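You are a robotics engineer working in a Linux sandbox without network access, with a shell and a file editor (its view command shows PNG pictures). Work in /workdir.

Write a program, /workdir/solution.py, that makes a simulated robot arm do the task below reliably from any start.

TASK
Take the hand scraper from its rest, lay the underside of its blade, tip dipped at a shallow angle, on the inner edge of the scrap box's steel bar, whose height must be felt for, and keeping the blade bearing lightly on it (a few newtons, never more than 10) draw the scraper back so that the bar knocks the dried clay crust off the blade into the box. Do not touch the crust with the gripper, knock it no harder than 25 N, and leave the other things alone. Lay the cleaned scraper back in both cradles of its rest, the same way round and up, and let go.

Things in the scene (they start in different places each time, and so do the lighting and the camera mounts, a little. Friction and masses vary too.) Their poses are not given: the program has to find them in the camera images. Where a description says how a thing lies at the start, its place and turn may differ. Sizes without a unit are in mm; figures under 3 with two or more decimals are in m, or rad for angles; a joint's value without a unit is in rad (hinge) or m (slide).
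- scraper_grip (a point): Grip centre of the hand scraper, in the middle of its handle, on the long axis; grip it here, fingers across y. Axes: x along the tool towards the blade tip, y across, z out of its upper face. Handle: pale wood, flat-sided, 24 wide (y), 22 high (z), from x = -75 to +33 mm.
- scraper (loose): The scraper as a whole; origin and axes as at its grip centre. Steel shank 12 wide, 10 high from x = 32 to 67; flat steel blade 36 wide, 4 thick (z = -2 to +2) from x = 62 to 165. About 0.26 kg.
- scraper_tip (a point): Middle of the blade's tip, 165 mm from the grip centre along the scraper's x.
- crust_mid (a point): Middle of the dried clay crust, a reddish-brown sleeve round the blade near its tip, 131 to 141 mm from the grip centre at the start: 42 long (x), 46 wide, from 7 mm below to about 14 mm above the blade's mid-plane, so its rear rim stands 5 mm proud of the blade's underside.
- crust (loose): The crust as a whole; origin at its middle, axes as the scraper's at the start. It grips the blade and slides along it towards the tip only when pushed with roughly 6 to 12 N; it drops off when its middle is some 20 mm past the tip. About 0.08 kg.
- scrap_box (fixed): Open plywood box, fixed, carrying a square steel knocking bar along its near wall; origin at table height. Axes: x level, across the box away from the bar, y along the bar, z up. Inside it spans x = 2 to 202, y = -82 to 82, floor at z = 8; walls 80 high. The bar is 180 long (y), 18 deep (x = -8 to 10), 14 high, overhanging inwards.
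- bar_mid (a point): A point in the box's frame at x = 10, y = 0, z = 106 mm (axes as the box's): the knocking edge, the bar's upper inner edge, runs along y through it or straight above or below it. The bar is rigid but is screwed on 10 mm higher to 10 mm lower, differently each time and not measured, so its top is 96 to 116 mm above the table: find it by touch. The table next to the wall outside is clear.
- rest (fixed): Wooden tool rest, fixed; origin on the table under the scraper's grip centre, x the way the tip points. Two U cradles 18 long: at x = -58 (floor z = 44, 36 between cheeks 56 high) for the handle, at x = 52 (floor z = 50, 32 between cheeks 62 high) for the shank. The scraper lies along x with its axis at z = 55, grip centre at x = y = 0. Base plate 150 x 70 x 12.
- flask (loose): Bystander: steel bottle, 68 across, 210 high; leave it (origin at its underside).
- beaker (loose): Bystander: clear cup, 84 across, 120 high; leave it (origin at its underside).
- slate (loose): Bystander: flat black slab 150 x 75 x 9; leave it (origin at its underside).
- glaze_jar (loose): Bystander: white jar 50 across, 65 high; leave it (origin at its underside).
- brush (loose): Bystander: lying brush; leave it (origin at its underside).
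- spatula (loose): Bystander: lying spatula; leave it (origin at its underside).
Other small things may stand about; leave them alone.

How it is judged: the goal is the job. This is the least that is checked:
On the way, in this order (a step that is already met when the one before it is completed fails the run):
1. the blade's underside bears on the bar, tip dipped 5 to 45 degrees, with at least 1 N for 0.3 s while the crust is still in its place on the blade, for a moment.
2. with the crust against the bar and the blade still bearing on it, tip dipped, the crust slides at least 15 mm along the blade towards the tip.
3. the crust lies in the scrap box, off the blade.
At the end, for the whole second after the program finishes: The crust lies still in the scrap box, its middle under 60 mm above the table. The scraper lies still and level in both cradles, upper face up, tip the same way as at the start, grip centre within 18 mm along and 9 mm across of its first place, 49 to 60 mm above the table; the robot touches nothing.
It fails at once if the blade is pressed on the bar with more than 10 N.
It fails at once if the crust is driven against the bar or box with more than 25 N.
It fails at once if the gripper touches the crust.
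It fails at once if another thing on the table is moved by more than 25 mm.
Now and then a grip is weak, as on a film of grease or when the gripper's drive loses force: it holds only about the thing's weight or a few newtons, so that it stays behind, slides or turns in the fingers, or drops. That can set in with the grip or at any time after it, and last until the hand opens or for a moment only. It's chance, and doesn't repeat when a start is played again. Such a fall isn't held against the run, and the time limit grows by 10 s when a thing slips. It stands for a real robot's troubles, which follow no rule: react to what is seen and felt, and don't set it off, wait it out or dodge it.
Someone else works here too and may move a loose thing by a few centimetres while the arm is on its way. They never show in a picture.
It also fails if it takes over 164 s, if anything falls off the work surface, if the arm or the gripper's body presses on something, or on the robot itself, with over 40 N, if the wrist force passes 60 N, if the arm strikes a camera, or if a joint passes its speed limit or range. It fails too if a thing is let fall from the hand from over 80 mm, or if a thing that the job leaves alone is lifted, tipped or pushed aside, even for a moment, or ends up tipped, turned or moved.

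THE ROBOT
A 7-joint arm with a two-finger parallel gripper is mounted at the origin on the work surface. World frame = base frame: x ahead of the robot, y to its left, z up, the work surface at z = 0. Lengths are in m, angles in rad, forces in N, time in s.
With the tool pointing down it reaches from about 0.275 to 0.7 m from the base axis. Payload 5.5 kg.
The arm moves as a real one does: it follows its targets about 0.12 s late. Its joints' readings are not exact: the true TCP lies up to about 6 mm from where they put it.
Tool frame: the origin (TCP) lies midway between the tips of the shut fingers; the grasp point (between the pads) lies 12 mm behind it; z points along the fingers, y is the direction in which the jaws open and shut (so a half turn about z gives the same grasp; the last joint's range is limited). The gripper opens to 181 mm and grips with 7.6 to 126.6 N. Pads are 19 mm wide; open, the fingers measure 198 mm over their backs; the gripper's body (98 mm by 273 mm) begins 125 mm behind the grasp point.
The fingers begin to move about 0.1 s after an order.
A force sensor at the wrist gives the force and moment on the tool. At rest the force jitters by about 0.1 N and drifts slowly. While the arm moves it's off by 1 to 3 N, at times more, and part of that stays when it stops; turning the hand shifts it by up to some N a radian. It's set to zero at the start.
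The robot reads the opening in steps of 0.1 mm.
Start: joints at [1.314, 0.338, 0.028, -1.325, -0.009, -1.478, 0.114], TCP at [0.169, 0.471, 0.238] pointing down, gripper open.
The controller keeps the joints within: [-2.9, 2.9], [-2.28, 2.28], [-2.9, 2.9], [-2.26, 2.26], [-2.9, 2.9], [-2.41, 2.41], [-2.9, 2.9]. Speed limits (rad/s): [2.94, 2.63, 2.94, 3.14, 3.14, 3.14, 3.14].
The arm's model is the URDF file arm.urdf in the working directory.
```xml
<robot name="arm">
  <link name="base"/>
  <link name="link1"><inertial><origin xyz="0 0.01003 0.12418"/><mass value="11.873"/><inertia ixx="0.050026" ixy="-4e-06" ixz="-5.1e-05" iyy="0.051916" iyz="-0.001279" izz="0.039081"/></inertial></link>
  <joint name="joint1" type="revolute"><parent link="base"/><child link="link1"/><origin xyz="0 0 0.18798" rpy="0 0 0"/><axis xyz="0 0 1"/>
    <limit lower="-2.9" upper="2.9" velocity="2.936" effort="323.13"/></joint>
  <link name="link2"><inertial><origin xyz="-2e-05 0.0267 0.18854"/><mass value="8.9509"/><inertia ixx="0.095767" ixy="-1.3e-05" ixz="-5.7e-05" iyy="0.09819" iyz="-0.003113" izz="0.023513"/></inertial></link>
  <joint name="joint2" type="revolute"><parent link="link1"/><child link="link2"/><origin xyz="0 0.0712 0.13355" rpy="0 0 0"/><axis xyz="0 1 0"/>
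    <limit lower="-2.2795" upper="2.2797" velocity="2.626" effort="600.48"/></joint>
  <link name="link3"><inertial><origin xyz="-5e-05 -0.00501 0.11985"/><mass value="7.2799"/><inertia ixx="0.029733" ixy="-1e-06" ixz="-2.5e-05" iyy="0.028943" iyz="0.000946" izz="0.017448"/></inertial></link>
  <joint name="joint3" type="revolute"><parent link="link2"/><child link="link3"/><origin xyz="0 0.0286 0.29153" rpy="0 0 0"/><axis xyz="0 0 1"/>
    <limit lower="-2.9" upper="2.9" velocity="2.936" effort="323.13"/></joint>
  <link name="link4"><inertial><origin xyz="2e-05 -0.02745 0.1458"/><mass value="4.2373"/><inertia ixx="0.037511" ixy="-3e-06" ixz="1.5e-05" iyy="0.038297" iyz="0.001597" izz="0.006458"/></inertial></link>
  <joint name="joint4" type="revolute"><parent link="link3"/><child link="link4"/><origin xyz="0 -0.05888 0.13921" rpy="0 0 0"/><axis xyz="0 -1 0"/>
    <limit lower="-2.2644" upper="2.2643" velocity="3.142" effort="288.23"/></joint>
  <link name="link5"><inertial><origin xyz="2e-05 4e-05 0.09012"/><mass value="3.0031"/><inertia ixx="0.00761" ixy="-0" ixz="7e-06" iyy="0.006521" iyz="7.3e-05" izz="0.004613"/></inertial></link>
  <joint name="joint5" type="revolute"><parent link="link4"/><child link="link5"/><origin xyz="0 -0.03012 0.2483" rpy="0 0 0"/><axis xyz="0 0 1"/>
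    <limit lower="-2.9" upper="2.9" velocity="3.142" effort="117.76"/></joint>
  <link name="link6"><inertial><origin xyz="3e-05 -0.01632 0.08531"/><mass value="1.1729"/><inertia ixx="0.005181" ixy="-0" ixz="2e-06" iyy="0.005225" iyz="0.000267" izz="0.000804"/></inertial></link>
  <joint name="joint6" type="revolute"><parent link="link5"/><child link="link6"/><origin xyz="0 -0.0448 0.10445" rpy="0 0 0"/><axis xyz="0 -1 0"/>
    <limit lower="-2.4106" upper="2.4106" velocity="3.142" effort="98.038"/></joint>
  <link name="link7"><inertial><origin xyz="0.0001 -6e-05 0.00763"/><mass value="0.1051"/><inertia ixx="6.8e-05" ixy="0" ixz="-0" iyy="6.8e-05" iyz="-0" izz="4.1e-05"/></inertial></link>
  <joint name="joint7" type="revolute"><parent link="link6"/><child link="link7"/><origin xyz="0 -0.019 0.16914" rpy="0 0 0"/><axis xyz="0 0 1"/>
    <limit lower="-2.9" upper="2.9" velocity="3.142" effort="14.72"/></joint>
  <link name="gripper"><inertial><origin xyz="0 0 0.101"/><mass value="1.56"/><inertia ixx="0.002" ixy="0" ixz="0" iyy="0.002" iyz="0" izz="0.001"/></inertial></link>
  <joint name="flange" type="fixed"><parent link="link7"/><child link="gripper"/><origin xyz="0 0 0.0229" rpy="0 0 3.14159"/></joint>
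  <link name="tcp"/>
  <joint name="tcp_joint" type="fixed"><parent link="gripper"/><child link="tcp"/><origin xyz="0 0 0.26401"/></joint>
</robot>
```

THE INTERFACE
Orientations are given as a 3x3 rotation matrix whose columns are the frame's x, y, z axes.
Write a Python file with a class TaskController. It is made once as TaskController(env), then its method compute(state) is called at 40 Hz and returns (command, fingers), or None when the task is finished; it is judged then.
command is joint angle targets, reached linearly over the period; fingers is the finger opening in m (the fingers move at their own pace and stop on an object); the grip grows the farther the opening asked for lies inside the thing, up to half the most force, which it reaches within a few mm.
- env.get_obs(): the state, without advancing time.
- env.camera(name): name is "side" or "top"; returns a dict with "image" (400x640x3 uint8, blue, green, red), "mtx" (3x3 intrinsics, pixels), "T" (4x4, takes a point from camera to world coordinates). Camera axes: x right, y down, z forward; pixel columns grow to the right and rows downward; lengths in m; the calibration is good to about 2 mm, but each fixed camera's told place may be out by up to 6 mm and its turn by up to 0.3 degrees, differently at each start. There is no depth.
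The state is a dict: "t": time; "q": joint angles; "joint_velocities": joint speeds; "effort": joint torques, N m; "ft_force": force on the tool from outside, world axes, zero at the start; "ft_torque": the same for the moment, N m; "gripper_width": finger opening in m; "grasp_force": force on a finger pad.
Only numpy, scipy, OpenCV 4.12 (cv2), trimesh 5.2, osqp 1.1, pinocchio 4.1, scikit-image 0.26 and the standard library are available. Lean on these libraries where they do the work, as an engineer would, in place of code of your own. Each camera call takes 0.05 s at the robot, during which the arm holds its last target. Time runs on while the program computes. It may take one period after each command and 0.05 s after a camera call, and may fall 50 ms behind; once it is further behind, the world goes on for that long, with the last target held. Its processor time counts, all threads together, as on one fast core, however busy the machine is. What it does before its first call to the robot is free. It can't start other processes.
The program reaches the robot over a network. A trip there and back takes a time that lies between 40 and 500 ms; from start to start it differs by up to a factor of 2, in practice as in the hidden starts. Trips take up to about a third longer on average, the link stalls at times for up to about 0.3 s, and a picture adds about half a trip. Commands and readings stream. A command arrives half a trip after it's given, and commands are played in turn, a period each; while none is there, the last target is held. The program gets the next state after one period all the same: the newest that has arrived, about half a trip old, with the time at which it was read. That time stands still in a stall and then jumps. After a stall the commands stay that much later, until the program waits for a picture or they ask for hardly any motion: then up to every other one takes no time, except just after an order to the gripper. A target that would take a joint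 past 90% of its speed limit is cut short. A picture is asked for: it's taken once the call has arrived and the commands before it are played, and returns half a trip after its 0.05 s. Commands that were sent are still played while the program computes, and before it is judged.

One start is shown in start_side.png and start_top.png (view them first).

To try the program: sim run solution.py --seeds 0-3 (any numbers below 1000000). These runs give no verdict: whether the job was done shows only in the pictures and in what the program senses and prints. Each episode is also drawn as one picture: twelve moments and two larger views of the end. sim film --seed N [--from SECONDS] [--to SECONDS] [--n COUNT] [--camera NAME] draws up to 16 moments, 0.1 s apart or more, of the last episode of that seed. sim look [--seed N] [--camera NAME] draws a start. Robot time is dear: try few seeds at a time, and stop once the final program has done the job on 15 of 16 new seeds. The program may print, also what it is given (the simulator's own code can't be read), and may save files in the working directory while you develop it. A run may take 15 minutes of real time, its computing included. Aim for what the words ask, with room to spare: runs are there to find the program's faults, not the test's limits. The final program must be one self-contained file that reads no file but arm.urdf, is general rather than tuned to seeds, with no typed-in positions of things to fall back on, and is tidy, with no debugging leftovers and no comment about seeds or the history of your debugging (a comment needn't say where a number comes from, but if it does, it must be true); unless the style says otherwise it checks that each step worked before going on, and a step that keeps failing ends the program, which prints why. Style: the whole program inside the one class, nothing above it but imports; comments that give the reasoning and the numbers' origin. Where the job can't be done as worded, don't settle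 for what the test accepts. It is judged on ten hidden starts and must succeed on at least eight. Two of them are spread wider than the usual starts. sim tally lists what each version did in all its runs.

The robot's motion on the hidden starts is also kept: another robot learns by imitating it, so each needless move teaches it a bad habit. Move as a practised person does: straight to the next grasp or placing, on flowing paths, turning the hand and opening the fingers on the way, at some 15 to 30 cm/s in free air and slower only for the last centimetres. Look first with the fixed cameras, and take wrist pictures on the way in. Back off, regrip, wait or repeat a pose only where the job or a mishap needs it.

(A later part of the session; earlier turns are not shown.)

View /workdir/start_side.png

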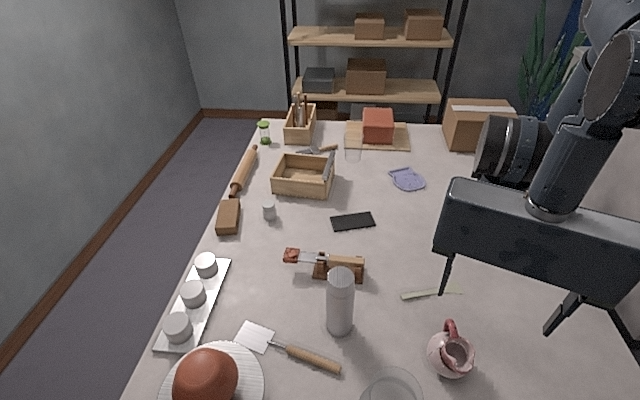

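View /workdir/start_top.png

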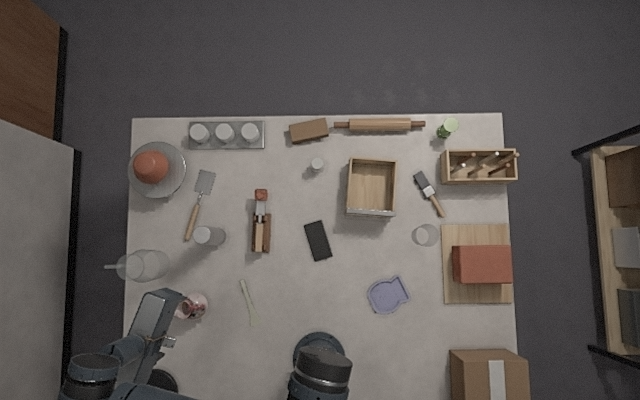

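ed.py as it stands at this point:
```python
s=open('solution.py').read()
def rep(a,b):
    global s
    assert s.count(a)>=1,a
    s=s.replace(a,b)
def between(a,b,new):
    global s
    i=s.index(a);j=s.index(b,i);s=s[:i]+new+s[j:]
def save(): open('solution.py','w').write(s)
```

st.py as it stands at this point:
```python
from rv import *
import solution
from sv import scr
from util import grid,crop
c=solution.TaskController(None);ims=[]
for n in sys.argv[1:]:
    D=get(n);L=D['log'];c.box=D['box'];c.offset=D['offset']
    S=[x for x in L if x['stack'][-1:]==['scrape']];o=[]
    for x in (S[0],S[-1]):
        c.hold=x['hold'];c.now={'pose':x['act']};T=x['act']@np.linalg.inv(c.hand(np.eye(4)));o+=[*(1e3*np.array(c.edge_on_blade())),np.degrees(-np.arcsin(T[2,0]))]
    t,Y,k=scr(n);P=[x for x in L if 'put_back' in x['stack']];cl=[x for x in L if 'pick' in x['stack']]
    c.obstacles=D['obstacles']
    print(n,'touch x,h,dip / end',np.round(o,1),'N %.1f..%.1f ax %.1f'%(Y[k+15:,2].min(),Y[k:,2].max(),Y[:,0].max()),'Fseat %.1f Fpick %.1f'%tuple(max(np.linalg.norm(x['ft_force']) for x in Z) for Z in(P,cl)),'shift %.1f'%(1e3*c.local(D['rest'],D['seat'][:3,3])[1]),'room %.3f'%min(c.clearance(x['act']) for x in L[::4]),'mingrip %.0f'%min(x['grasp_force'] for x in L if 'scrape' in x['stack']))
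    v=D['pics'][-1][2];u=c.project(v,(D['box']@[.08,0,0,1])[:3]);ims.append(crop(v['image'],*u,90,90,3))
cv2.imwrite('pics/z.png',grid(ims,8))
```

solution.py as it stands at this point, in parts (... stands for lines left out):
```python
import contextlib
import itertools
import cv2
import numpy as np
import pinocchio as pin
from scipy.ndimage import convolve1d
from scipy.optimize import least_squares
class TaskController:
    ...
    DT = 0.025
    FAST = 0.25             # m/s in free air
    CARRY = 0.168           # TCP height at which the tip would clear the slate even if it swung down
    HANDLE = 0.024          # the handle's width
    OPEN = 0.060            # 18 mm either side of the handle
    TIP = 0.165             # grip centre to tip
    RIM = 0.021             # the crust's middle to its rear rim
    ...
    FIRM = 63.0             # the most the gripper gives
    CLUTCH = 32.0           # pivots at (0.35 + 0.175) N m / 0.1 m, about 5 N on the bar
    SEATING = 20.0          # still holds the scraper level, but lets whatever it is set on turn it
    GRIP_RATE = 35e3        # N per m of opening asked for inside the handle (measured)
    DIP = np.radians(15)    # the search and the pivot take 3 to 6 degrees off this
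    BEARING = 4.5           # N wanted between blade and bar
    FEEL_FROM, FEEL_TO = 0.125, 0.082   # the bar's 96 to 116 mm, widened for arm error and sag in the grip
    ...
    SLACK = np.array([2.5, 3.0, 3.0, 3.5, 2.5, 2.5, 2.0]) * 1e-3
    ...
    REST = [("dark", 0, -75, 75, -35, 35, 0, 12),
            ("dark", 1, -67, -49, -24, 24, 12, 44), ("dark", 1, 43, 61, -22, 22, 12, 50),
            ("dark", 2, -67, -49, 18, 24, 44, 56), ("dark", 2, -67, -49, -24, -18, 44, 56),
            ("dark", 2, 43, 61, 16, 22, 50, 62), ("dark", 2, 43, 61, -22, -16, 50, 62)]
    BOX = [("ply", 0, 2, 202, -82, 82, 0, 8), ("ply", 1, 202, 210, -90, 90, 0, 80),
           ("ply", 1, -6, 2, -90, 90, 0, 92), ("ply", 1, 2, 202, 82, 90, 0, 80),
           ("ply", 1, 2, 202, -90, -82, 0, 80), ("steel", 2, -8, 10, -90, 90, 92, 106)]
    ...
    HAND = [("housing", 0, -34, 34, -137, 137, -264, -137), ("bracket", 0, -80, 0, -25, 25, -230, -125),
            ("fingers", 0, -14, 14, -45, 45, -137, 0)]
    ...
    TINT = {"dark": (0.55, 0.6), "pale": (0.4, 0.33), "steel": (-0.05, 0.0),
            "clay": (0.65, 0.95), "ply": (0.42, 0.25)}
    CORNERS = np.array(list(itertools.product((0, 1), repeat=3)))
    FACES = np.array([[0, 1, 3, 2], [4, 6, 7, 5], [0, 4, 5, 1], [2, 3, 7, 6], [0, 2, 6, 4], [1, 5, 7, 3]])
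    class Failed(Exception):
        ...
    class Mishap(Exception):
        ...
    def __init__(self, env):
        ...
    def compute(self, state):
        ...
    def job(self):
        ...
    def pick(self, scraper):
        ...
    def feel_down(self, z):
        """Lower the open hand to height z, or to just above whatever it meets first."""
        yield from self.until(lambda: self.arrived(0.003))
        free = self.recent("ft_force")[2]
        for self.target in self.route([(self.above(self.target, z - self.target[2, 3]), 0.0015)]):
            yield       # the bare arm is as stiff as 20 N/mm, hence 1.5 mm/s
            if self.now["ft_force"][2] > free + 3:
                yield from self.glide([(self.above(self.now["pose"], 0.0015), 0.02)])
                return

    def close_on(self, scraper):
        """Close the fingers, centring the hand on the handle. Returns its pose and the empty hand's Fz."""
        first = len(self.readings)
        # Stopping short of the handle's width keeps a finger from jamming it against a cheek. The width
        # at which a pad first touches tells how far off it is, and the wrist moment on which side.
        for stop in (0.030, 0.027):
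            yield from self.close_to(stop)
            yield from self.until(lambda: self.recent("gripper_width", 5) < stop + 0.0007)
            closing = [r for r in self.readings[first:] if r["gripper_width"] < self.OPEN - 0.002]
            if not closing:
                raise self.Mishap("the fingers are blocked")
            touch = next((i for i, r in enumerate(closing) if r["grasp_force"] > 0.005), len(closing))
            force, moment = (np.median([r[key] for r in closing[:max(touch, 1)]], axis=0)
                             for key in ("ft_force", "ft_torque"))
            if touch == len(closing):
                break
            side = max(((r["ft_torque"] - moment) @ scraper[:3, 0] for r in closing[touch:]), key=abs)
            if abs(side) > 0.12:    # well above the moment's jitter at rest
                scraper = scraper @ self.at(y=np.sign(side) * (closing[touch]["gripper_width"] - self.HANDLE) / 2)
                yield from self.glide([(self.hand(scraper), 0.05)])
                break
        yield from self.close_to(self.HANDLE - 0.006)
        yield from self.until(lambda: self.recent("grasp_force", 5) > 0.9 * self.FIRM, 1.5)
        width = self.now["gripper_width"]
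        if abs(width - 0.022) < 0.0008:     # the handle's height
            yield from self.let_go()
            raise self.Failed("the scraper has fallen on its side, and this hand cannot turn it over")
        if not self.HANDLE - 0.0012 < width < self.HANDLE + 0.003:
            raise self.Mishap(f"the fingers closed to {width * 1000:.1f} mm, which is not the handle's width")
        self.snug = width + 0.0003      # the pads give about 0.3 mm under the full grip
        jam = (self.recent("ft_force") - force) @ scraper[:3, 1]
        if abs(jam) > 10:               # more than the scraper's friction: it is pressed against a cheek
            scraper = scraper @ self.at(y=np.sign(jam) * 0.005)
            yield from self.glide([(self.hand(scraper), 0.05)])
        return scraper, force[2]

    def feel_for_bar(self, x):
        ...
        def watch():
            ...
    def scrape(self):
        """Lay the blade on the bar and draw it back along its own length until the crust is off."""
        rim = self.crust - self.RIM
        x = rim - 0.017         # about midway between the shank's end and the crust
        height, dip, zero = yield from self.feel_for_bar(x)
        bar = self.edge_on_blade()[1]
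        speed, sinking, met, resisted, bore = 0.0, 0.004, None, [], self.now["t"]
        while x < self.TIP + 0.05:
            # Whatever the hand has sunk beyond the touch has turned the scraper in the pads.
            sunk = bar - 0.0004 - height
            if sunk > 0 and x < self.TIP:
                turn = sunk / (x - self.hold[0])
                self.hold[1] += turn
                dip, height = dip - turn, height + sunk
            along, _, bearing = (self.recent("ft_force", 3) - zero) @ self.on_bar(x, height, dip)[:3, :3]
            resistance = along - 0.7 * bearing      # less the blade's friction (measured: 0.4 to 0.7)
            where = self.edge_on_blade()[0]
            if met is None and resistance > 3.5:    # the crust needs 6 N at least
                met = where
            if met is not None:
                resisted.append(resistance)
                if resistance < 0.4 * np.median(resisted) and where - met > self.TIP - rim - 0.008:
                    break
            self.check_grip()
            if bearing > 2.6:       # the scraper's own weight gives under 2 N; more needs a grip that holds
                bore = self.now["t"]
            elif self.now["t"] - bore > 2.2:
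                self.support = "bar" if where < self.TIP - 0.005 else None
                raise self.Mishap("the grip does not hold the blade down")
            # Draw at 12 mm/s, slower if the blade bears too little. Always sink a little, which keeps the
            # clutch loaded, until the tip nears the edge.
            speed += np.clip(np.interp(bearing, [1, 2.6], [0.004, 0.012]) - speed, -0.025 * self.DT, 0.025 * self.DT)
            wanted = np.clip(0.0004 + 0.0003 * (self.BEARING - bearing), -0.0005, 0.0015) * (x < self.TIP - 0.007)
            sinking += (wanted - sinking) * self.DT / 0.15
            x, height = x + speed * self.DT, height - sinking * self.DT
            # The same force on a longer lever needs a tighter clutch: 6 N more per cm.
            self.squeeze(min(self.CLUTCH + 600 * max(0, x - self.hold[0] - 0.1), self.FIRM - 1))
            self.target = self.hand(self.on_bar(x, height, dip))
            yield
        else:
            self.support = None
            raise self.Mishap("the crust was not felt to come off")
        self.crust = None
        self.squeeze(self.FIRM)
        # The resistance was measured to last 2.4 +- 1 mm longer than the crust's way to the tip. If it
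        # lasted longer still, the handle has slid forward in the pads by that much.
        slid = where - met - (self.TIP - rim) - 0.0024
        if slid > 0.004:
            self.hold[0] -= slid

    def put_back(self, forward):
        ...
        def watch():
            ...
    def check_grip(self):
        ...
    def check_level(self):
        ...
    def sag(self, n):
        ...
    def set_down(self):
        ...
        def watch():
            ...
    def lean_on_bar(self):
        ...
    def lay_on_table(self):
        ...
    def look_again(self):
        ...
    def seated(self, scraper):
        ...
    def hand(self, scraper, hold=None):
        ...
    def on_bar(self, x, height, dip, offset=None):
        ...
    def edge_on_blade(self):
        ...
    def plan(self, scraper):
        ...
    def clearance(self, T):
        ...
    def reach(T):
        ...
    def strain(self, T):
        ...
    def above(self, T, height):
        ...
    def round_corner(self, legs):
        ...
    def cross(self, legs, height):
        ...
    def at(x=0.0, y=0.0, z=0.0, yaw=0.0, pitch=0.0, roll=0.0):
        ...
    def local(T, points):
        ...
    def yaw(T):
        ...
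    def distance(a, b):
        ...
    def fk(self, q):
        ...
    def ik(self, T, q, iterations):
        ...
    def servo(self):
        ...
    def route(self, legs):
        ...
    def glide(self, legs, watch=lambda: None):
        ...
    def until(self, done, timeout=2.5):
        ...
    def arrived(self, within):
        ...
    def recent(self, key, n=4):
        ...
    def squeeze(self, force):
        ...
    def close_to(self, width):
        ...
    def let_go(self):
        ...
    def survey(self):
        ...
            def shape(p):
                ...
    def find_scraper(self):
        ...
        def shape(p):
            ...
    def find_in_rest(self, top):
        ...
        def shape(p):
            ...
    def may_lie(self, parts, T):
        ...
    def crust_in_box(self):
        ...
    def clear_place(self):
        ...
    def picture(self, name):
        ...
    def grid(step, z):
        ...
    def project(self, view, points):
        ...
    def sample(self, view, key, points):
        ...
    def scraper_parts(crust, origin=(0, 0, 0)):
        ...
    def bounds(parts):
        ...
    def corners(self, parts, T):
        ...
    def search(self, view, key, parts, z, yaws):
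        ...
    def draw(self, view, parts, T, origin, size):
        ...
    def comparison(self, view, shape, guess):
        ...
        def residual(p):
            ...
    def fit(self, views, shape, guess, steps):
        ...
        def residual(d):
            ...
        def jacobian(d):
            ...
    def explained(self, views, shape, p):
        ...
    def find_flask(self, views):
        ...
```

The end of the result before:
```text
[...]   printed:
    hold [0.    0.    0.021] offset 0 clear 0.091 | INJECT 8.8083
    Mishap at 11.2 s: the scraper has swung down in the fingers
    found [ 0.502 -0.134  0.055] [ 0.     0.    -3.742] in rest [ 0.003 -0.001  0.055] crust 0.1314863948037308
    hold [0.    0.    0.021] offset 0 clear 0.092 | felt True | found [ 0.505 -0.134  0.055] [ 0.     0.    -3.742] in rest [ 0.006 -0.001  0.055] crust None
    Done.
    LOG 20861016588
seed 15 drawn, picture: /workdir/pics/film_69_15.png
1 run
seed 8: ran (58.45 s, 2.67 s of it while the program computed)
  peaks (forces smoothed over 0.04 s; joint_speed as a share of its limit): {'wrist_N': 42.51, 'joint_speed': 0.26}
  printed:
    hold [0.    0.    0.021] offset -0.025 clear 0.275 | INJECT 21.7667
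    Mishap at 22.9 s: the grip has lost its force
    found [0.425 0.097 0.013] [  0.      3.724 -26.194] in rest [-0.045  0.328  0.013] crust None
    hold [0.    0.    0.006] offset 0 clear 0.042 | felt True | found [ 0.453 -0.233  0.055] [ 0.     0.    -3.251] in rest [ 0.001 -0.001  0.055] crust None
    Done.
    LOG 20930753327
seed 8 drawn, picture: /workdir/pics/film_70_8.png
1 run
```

```bash
cd /workdir && cat > pk.py <<'EOF'
import pickle,sys,numpy as np
np.set_printoptions(precision=3,suppress=True,linewidth=200)
for n in sys.argv[1:]:
    L=pickle.load(open(f'logs/r{n}.pkl','rb'))['log'];print(n)
    last=-1
    for x in L:
        if np.linalg.norm(x['ft_force'])>13 and x['t']>last+.09:
            last=x['t'];print('%.2f'%x['t'],x['stack'][1:],x['ft_force'],x['act'][:3,3],x['cmd'][:3,3],'%.1f %.4f'%(x['grasp_force'],x['gripper_width']))
EOF
python pk.py 20930753327 20701566974 20196924538
```

```text
20930753327
40.33 ['pick', 'feel_down', 'glide'] [-1.906  5.075 11.883] [0.425 0.098 0.009] [0.425 0.098 0.009] 5.9 0.0600
40.44 ['pick', 'feel_down', 'glide'] [-2.509  5.279 16.218] [0.425 0.098 0.009] [0.425 0.098 0.01 ] 8.1 0.0600
40.53 ['pick', 'feel_down', 'glide'] [-2.764  5.324 17.785] [0.425 0.098 0.008] [0.425 0.098 0.01 ] 8.8 0.0600
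40.64 ['pick', 'close_on', 'close_to'] [-2.795  5.353 17.724] [0.425 0.098 0.008] [0.425 0.098 0.01 ] 8.8 0.0600
40.74 ['pick', 'close_on', 'close_to'] [-2.869  5.33  17.694] [0.425 0.098 0.008] [0.425 0.098 0.01 ] 8.8 0.0600
40.83 ['pick', 'close_on', 'close_to'] [-3.036  6.043 17.505] [0.425 0.098 0.008] [0.425 0.098 0.01 ] 8.8 0.0600
40.93 ['pick', 'close_on', 'close_to'] [-4.082  7.891 17.336] [0.425 0.098 0.008] [0.425 0.098 0.01 ] 8.6 0.0600
41.03 ['pick', 'close_on', 'close_to'] [-4.116  7.959 17.356] [0.425 0.098 0.008] [0.425 0.098 0.01 ] 8.6 0.0600
41.12 ['pick', 'close_on', 'close_to'] [-4.093  7.967 17.318] [0.425 0.098 0.008] [0.425 0.098 0.01 ] 8.6 0.0600
42.52 ['pick', 'close_on', 'glide'] [ 1.235 -1.716 16.051] [0.425 0.097 0.009] [0.432 0.112 0.01 ] 8.0 0.0300
42.62 ['pick', 'close_on', 'glide'] [ 6.773 -5.234 45.039] [0.425 0.097 0.008] [0.432 0.113 0.01 ] 22.6 0.0300
42.73 ['pick', 'close_on', 'close_to'] [ 2.394 -7.914 31.642] [0.425 0.097 0.008] [0.432 0.113 0.01 ] 15.7 0.0301
42.83 ['pick', 'close_on', 'close_to'] [-2.436 -4.77  24.607] [0.425 0.1   0.008] [0.432 0.113 0.01 ] 12.0 0.0301
42.92 ['pick', 'close_on', 'until'] [-3.262 -4.52  24.745] [0.427 0.104 0.008] [0.432 0.113 0.01 ] 12.9 0.0301
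43.02 ['pick', 'close_on', 'until'] [-3.737 -4.606 26.2  ] [0.428 0.106 0.008] [0.432 0.113 0.01 ] 13.3 0.0301
43.13 ['pick', 'close_on', 'until'] [-3.774 -4.177 23.43 ] [0.429 0.108 0.008] [0.432 0.113 0.01 ] 12.0 0.0301
43.24 ['pick', 'close_on', 'until'] [-3.797 -3.469 21.38 ] [0.429 0.108 0.008] [0.432 0.113 0.01 ] 11.0 0.0290
43.33 ['pick', 'close_on', 'until'] [-3.592 -4.612 22.274] [0.429 0.108 0.008] [0.432 0.113 0.01 ] 12.4 0.0250
43.43 ['pick', 'glide'] [-0.57   1.12  19.717] [0.429 0.108 0.008] [0.432 0.113 0.01 ] 68.2 0.0238
43.60 ['pick', 'glide'] [-0.585  1.142 19.704] [0.429 0.108 0.008] [0.432 0.113 0.01 ] 68.1 0.0238
43.70 ['pick', 'glide'] [-0.617  1.108 19.757] [0.429 0.108 0.008] [0.433 0.112 0.011] 68.1 0.0238
43.79 ['pick', 'glide'] [-0.621  1.122 19.753] [0.429 0.108 0.008] [0.433 0.112 0.011] 68.1 0.0238
43.88 ['pick', 'glide'] [-0.581  1.196 19.779] [0.429 0.108 0.008] [0.435 0.111 0.014] 68.1 0.0238
44.02 ['pick', 'glide'] [-0.559  1.142 19.666] [0.429 0.108 0.008] [0.436 0.111 0.015] 68.1 0.0238
44.12 ['pick', 'glide'] [-2.911  0.412 17.888] [0.429 0.108 0.008] [0.437 0.11  0.019] 66.8 0.0238
20701566974
11.22 ['set_down', 'glide'] [-0.619  0.426 17.59 ] [ 0.497 -0.088  0.144] [ 0.497 -0.088  0.132] 12.0 0.0240
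11.38 ['set_down', 'glide'] [-1.135  1.926 17.454] [ 0.497 -0.088  0.135] [ 0.497 -0.088  0.134] 12.2 0.0240
11.48 ['set_down', 'glide'] [-0.978  1.587 18.08 ] [ 0.497 -0.088  0.134] [ 0.497 -0.088  0.144] 12.1 0.0240
11.58 ['set_down', 'glide'] [-1.061  1.728 18.76 ] [ 0.497 -0.088  0.134] [ 0.497 -0.088  0.164] 12.1 0.0240
11.68 ['set_down', 'glide'] [-1.044  1.872 18.72 ] [ 0.497 -0.088  0.134] [ 0.497 -0.088  0.188] 12.1 0.0240
11.78 ['set_down', 'glide'] [-1.037  1.731 18.758] [ 0.497 -0.088  0.134] [ 0.498 -0.091  0.229] 12.1 0.0240
15.62 ['set_down', 'glide'] [-1.871  4.738 13.044] [ 0.458 -0.183  0.126] [ 0.43  -0.15   0.091] 12.1 0.0240
15.72 ['set_down', 'glide'] [-3.082  4.93  13.101] [ 0.453 -0.178  0.122] [ 0.426 -0.146  0.084] 11.9 0.0240
15.82 ['set_down', 'glide'] [-3.775  5.926 11.919] [ 0.447 -0.172  0.116] [ 0.422 -0.142  0.077] 11.8 0.0240
56.25 ['put_back', 'put_back', 'let_go', 'until'] [-5.59   5.158 18.541] [0.492 0.162 0.053] [0.492 0.162 0.052] 23.1 0.0238
56.36 ['put_back', 'put_back', 'let_go', 'until'] [-7.893  5.209 27.323] [0.492 0.162 0.053] [0.492 0.162 0.052] 23.0 0.0238
56.45 ['put_back', 'put_back', 'let_go', 'until'] [-8.271  5.02  27.695] [0.492 0.162 0.053] [0.492 0.162 0.052] 23.0 0.0238
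56.54 ['put_back', 'put_back', 'let_go', 'until'] [-8.423  5.021 27.656] [0.492 0.162 0.053] [0.492 0.162 0.052] 23.0 0.0238
20196924538
55.22 ['put_back', 'put_back', 'let_go', 'until'] [-2.597  2.294 18.998] [ 0.486 -0.129  0.053] [ 0.487 -0.129  0.052] 21.3 0.0238
55.31 ['put_back', 'put_back', 'let_go', 'until'] [-4.131  4.747 26.55 ] [ 0.487 -0.129  0.053] [ 0.487 -0.129  0.052] 21.5 0.0238
55.40 ['put_back', 'put_back', 'let_go', 'until'] [-4.129  4.771 26.664] [ 0.487 -0.129  0.053] [ 0.487 -0.129  0.052] 21.5 0.0238
55.49 ['put_back', 'put_back', 'let_go', 'until'] [-4.184  4.892 26.643] [ 0.487 -0.129  0.053] [ 0.487 -0.129  0.052] 21.5 0.0238
```

```bash
cd /workdir && cat > e3.py <<'EOF'
from ed import *
rep('''                yield from self.glide([(self.above(self.now["pose"], 0.0015), 0.02)])
                return
''','''                yield from self.glide([(self.above(self.now["pose"], 0.003), 0.02)])    # the joints' slack takes 2 mm
                yield from self.until(lambda: self.recent("ft_force")[2] < free + 2, 1.0)
                return
''')
rep('''            if touch == len(closing):
                break
''','''            if touch in (0, len(closing)):      # a finger rests on something else, or it is centred already
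                break
''')
save()
EOF
python e3.py; sed -n '/def close_on/,/def feel_for_bar/p' solution.py | head -28; . ./inj.sh; inj 8 put_back x 1.0 99 5 1
```

```text
    def close_on(self, scraper):
        """Close the fingers, centring the hand on the handle. Returns its pose and the empty hand's Fz."""
        first = len(self.readings)
        # Stopping short of the handle's width keeps a finger from jamming it against a cheek. The width
        # at which a pad first touches tells how far off it is, and the wrist moment on which side.
        for stop in (0.030, 0.027):
            yield from self.close_to(stop)
            yield from self.until(lambda: self.recent("gripper_width", 5) < stop + 0.0007)
            closing = [r for r in self.readings[first:] if r["gripper_width"] < self.OPEN - 0.002]
            if not closing:
                raise self.Mishap("the fingers are blocked")
            touch = next((i for i, r in enumerate(closing) if r["grasp_force"] > 0.005), len(closing))
            force, moment = (np.median([r[key] for r in closing[:max(touch, 1)]], axis=0)
                             for key in ("ft_force", "ft_torque"))
            if touch in (0, len(closing)):      # a finger rests on something else, or it is centred already
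                break
            side = max(((r["ft_torque"] - moment) @ scraper[:3, 0] for r in closing[touch:]), key=abs)
            if abs(side) > 0.12:    # well above the moment's jitter at rest
                scraper = scraper @ self.at(y=np.sign(side) * (closing[touch]["gripper_width"] - self.HANDLE) / 2)
                yield from self.glide([(self.hand(scraper), 0.05)])
                break
        yield from self.close_to(self.HANDLE - 0.006)
        yield from self.until(lambda: self.recent("grasp_force", 5) > 0.9 * self.FIRM, 1.5)
        width = self.now["gripper_width"]
        if abs(width - 0.022) < 0.0008:     # the handle's height
            yield from self.let_go()
            raise self.Failed("the scraper has fallen on its side, and this hand cannot turn it over")
        if not self.HANDLE - 0.0012 < width < self.HANDLE + 0.003:
seed 8: ran (58.93 s, 2.71 s of it while the program computed)
  peaks (forces smoothed over 0.04 s; joint_speed as a share of its limit): {'wrist_N': 33.17, 'joint_speed': 0.26}
  printed:
    hold [0.    0.    0.021] offset -0.025 clear 0.275 | INJECT 21.7583
    Mishap at 23.0 s: the grip has lost its force
    found [ 0.426 -0.1    0.013] [ 0.     3.724 36.566] in rest [-0.033  0.13   0.013] crust None
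    hold [0.    0.    0.006] offset 0 clear 0.217 | felt True | found [ 0.459 -0.233  0.055] [ 0.     0.    -3.251] in rest [0.008 0.    0.055] crust None
    Done.
    LOG 21024537725
seed 8 drawn, picture: /workdir/pics/film_71_8.png
1 run
```

```bash
cd /workdir && python pk.py 21024537725; cat > e4.py <<'EOF'
from ed import *
rep('''        speed, sinking, met, resisted, bore = 0.0, 0.004, None, [], self.now["t"]
''','''        speed, sinking, met, bore = 0.0, 0.004, None, self.now["t"]
        borne, resisted = [], []
''')
rep('''            where = self.edge_on_blade()[0]
''','''            where = self.edge_on_blade()[0]
            if where < self.TIP - 0.01:
                borne.append(bearing)
''')
rep('''        self.crust = None
        self.squeeze(self.FIRM)
''','''        print(f"Crust off. The blade bore with {min(borne):.1f} to {max(borne):.1f} N at a dip of "
              f"{np.degrees(dip):.0f} degrees, and the crust resisted with up to {max(resisted):.1f} N.")
        self.crust = None
        self.squeeze(self.FIRM)
''')
save()
EOF
python e4.py; ls inj.json; sim run solution.py --seeds 200-203 | tee fin1.txt
```

```text
21024537725
49.31 ['put_back', 'put_back', 'let_go', 'until'] [-1.91   9.142 29.244] [ 0.458 -0.223  0.054] [ 0.458 -0.224  0.052] 22.8 0.0238
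49.40 ['put_back', 'put_back', 'let_go', 'until'] [-4.842 12.554 30.898] [ 0.459 -0.223  0.054] [ 0.458 -0.224  0.052] 23.0 0.0238
49.49 ['put_back', 'put_back', 'let_go', 'until'] [-3.904 13.193 29.308] [ 0.459 -0.223  0.054] [ 0.458 -0.224  0.052] 23.4 0.0238
49.60 ['put_back', 'put_back', 'let_go', 'until'] [-4.092 13.505 31.69 ] [ 0.459 -0.223  0.053] [ 0.458 -0.224  0.052] 23.2 0.0238
seed 200: ran (114.74 s, 2.91 s of it while the program computed)
  peaks (forces smoothed over 0.04 s; joint_speed as a share of its limit): {'wrist_N': 12.79, 'joint_speed': 0.27}
  printed:
    Mishap at 23.7 s: the grip does not hold the blade down
    Mishap at 58.0 s: the scraper has swung down in the fingers
    Crust off. The blade bore with 1.5 to 5.2 N at a dip of 11 degrees, and the crust resisted with up to 8.4 N.
    Done.
seed 201: ran (31.33 s, 0.82 s of it while the program computed)
  peaks (forces smoothed over 0.04 s; joint_speed as a share of its limit): {'wrist_N': 11.47, 'joint_speed': 0.26}
  printed:
    Crust off. The blade bore with 1.8 to 5.6 N at a dip of 12 degrees, and the crust resisted with up to 8.0 N.
    Done.
seed 202: ran (30.58 s, 0.7 s of it while the program computed)
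  peaks (forces smoothed over 0.04 s; joint_speed as a share of its limit): {'wrist_N': 10.87, 'joint_speed': 0.26}
  printed:
    Crust off. The blade bore with 1.8 to 5.1 N at a dip of 11 degrees, and the crust resisted with up to 7.6 N.
    Done.
seed 203: ran (30.53 s, 0.83 s of it while the program computed)
  peaks (forces smoothed over 0.04 s; joint_speed as a share of its limit): {'wrist_N': 10.98, 'joint_speed': 0.25}
  printed:
    Crust off. The blade bore with 1.7 to 5.8 N at a dip of 11 degrees, and the crust resisted with up to 7.8 N.
    Done.
seed 200 drawn, picture: /workdir/pics/film_75_200.png
seed 201 drawn, picture: /workdir/pics/film_75_201.png
seed 202 drawn, picture: /workdir/pics/film_75_202.png
seed 203 drawn, picture: /workdir/pics/film_75_203.png
4 run
ls: cannot access 'inj.json': No such file or directory
```

```bash
cd /workdir && sim film --seed 200 --from 9 --to 27 --n 16 --camera side
```

View /workdir/pics/film_75_200.png

```text
picture: /workdir/pics/part_8_200.png
```

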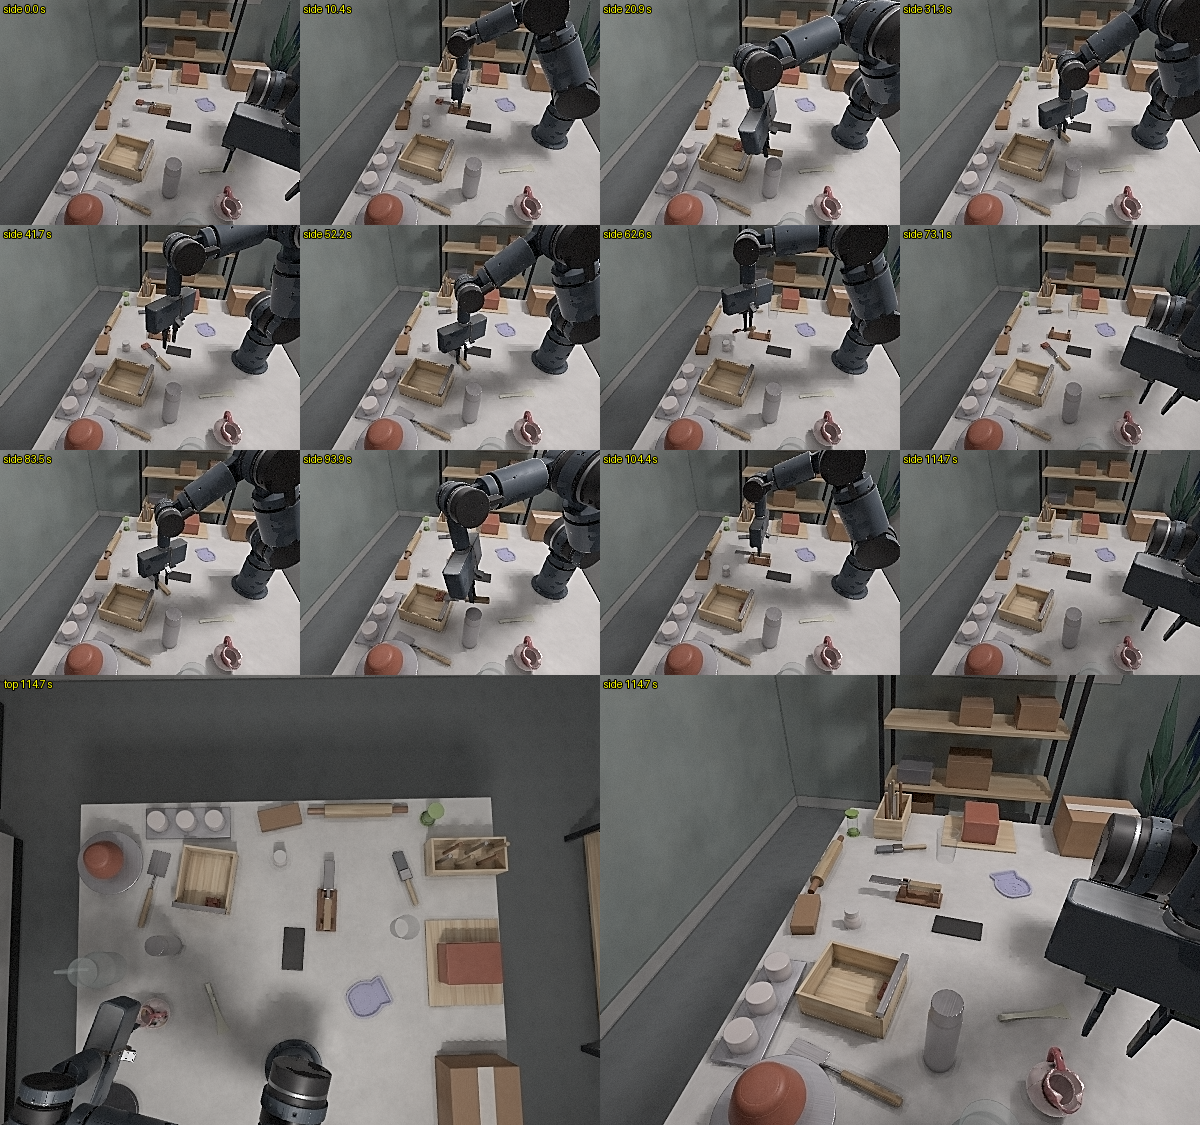

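View /workdir/pics/part_8_200.png

```bash
cd /workdir && sim film --seed 200 --from 54 --to 69 --n 16 --camera side; sim run dev.py --seeds 200 | tee out.txt; cat sv.py rv.py
```

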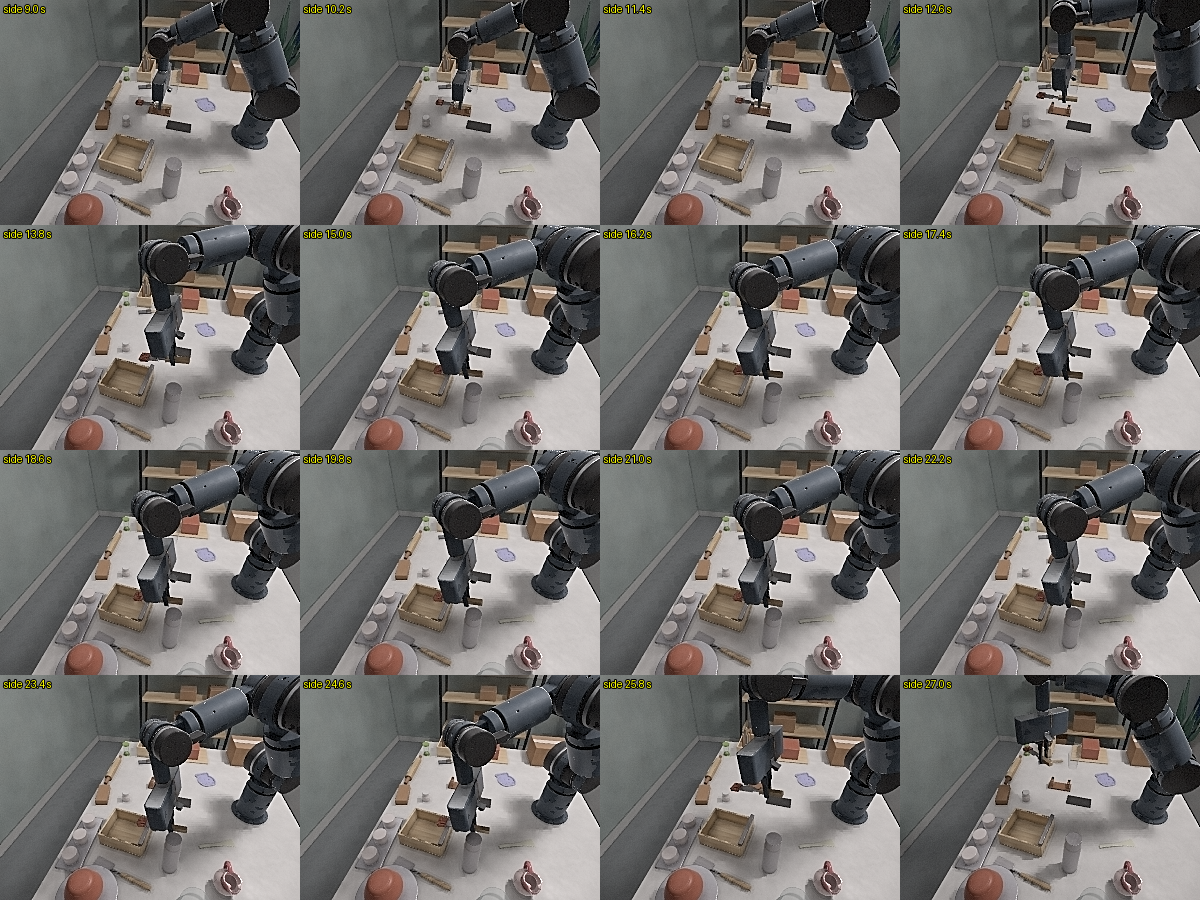

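```text
picture: /workdir/pics/part_9_200.png
seed 200: ran (36.88 s, 0.75 s of it while the program computed)
  peaks (forces smoothed over 0.04 s; joint_speed as a share of its limit): {'wrist_N': 11.61, 'joint_speed': 0.27}
  printed:
    hold [0.    0.    0.021] offset -0.025 clear 0.220 | Crust off. The blade bore with 1.7 to 5.3 N at a dip of 9 degrees, and the crust resisted with up to 8.5 N.
    felt True | Done.
    LOG 21258578329
seed 200 drawn, picture: /workdir/pics/film_76_200.png
1 run
from rv import *
def scr(n):
    D=get(n);L=[x for x in D['log'] if 'scrape' in x['stack'] and 'glide' not in x['stack']];g=lambda k:np.array([l[k] for l in L]);t=g('t')
    A=g('act');lean=g('hold')[:,1]
    xs=np.cos(lean)[:,None]*A[:,:3,0]-np.sin(lean)[:,None]*A[:,:3,2];zs=-np.sin(lean)[:,None]*A[:,:3,0]-np.cos(lean)[:,None]*A[:,:3,2]
    k=sum('feel_for_bar' in x['stack'] for x in L);F=g('ft_force');F=F-np.median(F[max(k-40,0):k-10],0)
    return t,np.c_[(F*xs).sum(1),(F*A[:,:3,1]).sum(1),(F*zs).sum(1),g('grasp_force')/10],k
if __name__=='__main__':
    ims=[]
    for n in sys.argv[1:]:
        t,Y,k=scr(n);plot(t,[(n,np.c_[Y,0*t,].clip(-2,16))],'pics/t.png',['feel']*k+['draw']*(len(t)-k),W=950,H=300);ims.append(cv2.imread('pics/t.png'))
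    from util import grid
    cv2.imwrite('pics/p.png',grid(ims,2))
from plot import *;import pickle,sys
def get(n): return pickle.load(open('logs/r%s.pkl'%n,'rb'))
def panels(D,a=0,b=999,frame='box'):
    L=[x for x in D['log'] if a<x['t']<b];g=lambda k:np.array([l[k] for l in L]);t=g('t');R=D[frame][:3,:3];A=g('act')
    M=g('ft_torque')-np.cross(A[:,:3,2]*.125,[0,0,-1.56*9.81])
    return t,[('F',g('ft_force')@R),('M',(M@R).clip(-1,1)),('z mm',1e3*np.c_[g('cmd')[:,2,3],A[:,2,3]]),('act-cmd mm',np.clip(1e3*(A-g('cmd'))[:,:3,3]@R,-12,12)),('w',1e3*np.c_[g('w'),g('gripper_width')].clip(0,.07)),('grasp',g('grasp_force'))],list(g('tag'))
if __name__=='__main__':
    t,P,tg=panels(get(sys.argv[1]),*map(float,sys.argv[2:4]));plot(t,P,sys.argv[4] if len(sys.argv)>4 else 'pics/p.png',tg)
```

View /workdir/pics/part_9_200.png

```bash
cd /workdir && python st.py 21258578329; python rv.py 21258578329 9 29; python - <<'EOF'
import cv2
a=cv2.imread('/workdir/pics/part_8_200.png');b=cv2.imread('/workdir/pics/part_9_200.png')
import numpy as np
def c(im,i,x,y): 
    r,k=divmod(i,4);return cv2.resize(im[r*225+y-40:r*225+y+40,k*300+x-50:k*300+x+50],None,fx=4,fy=4,interpolation=cv2.INTER_CUBIC)
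cv2.imwrite('/workdir/pics/z.png',np.vstack([np.hstack([c(a,i,160,145) for i in(6,9,11)]),np.hstack([c(a,13,160,145),c(a,14,160,115),c(a,15,145,75)])]))
EOF
```

View /workdir/pics/p.png

View /workdir/pics/z.png

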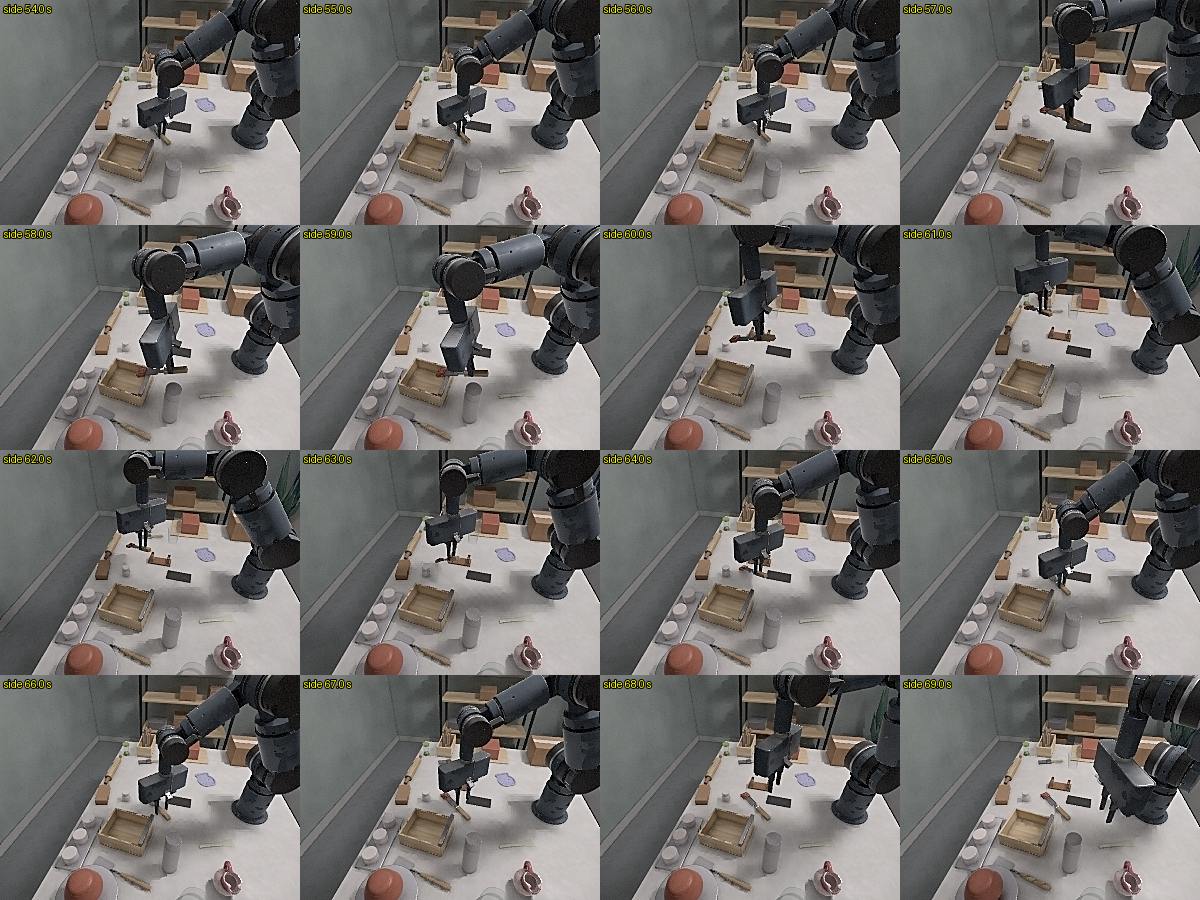

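```text
21258578329 touch x,h,dip / end [ 97.5 106.2  11.1 166.7 103.3   9.3] N 3.4..5.4 ax 11.3 Fseat 5.8 Fpick 4.4 shift 3.2 room 0.028 mingrip 37
```

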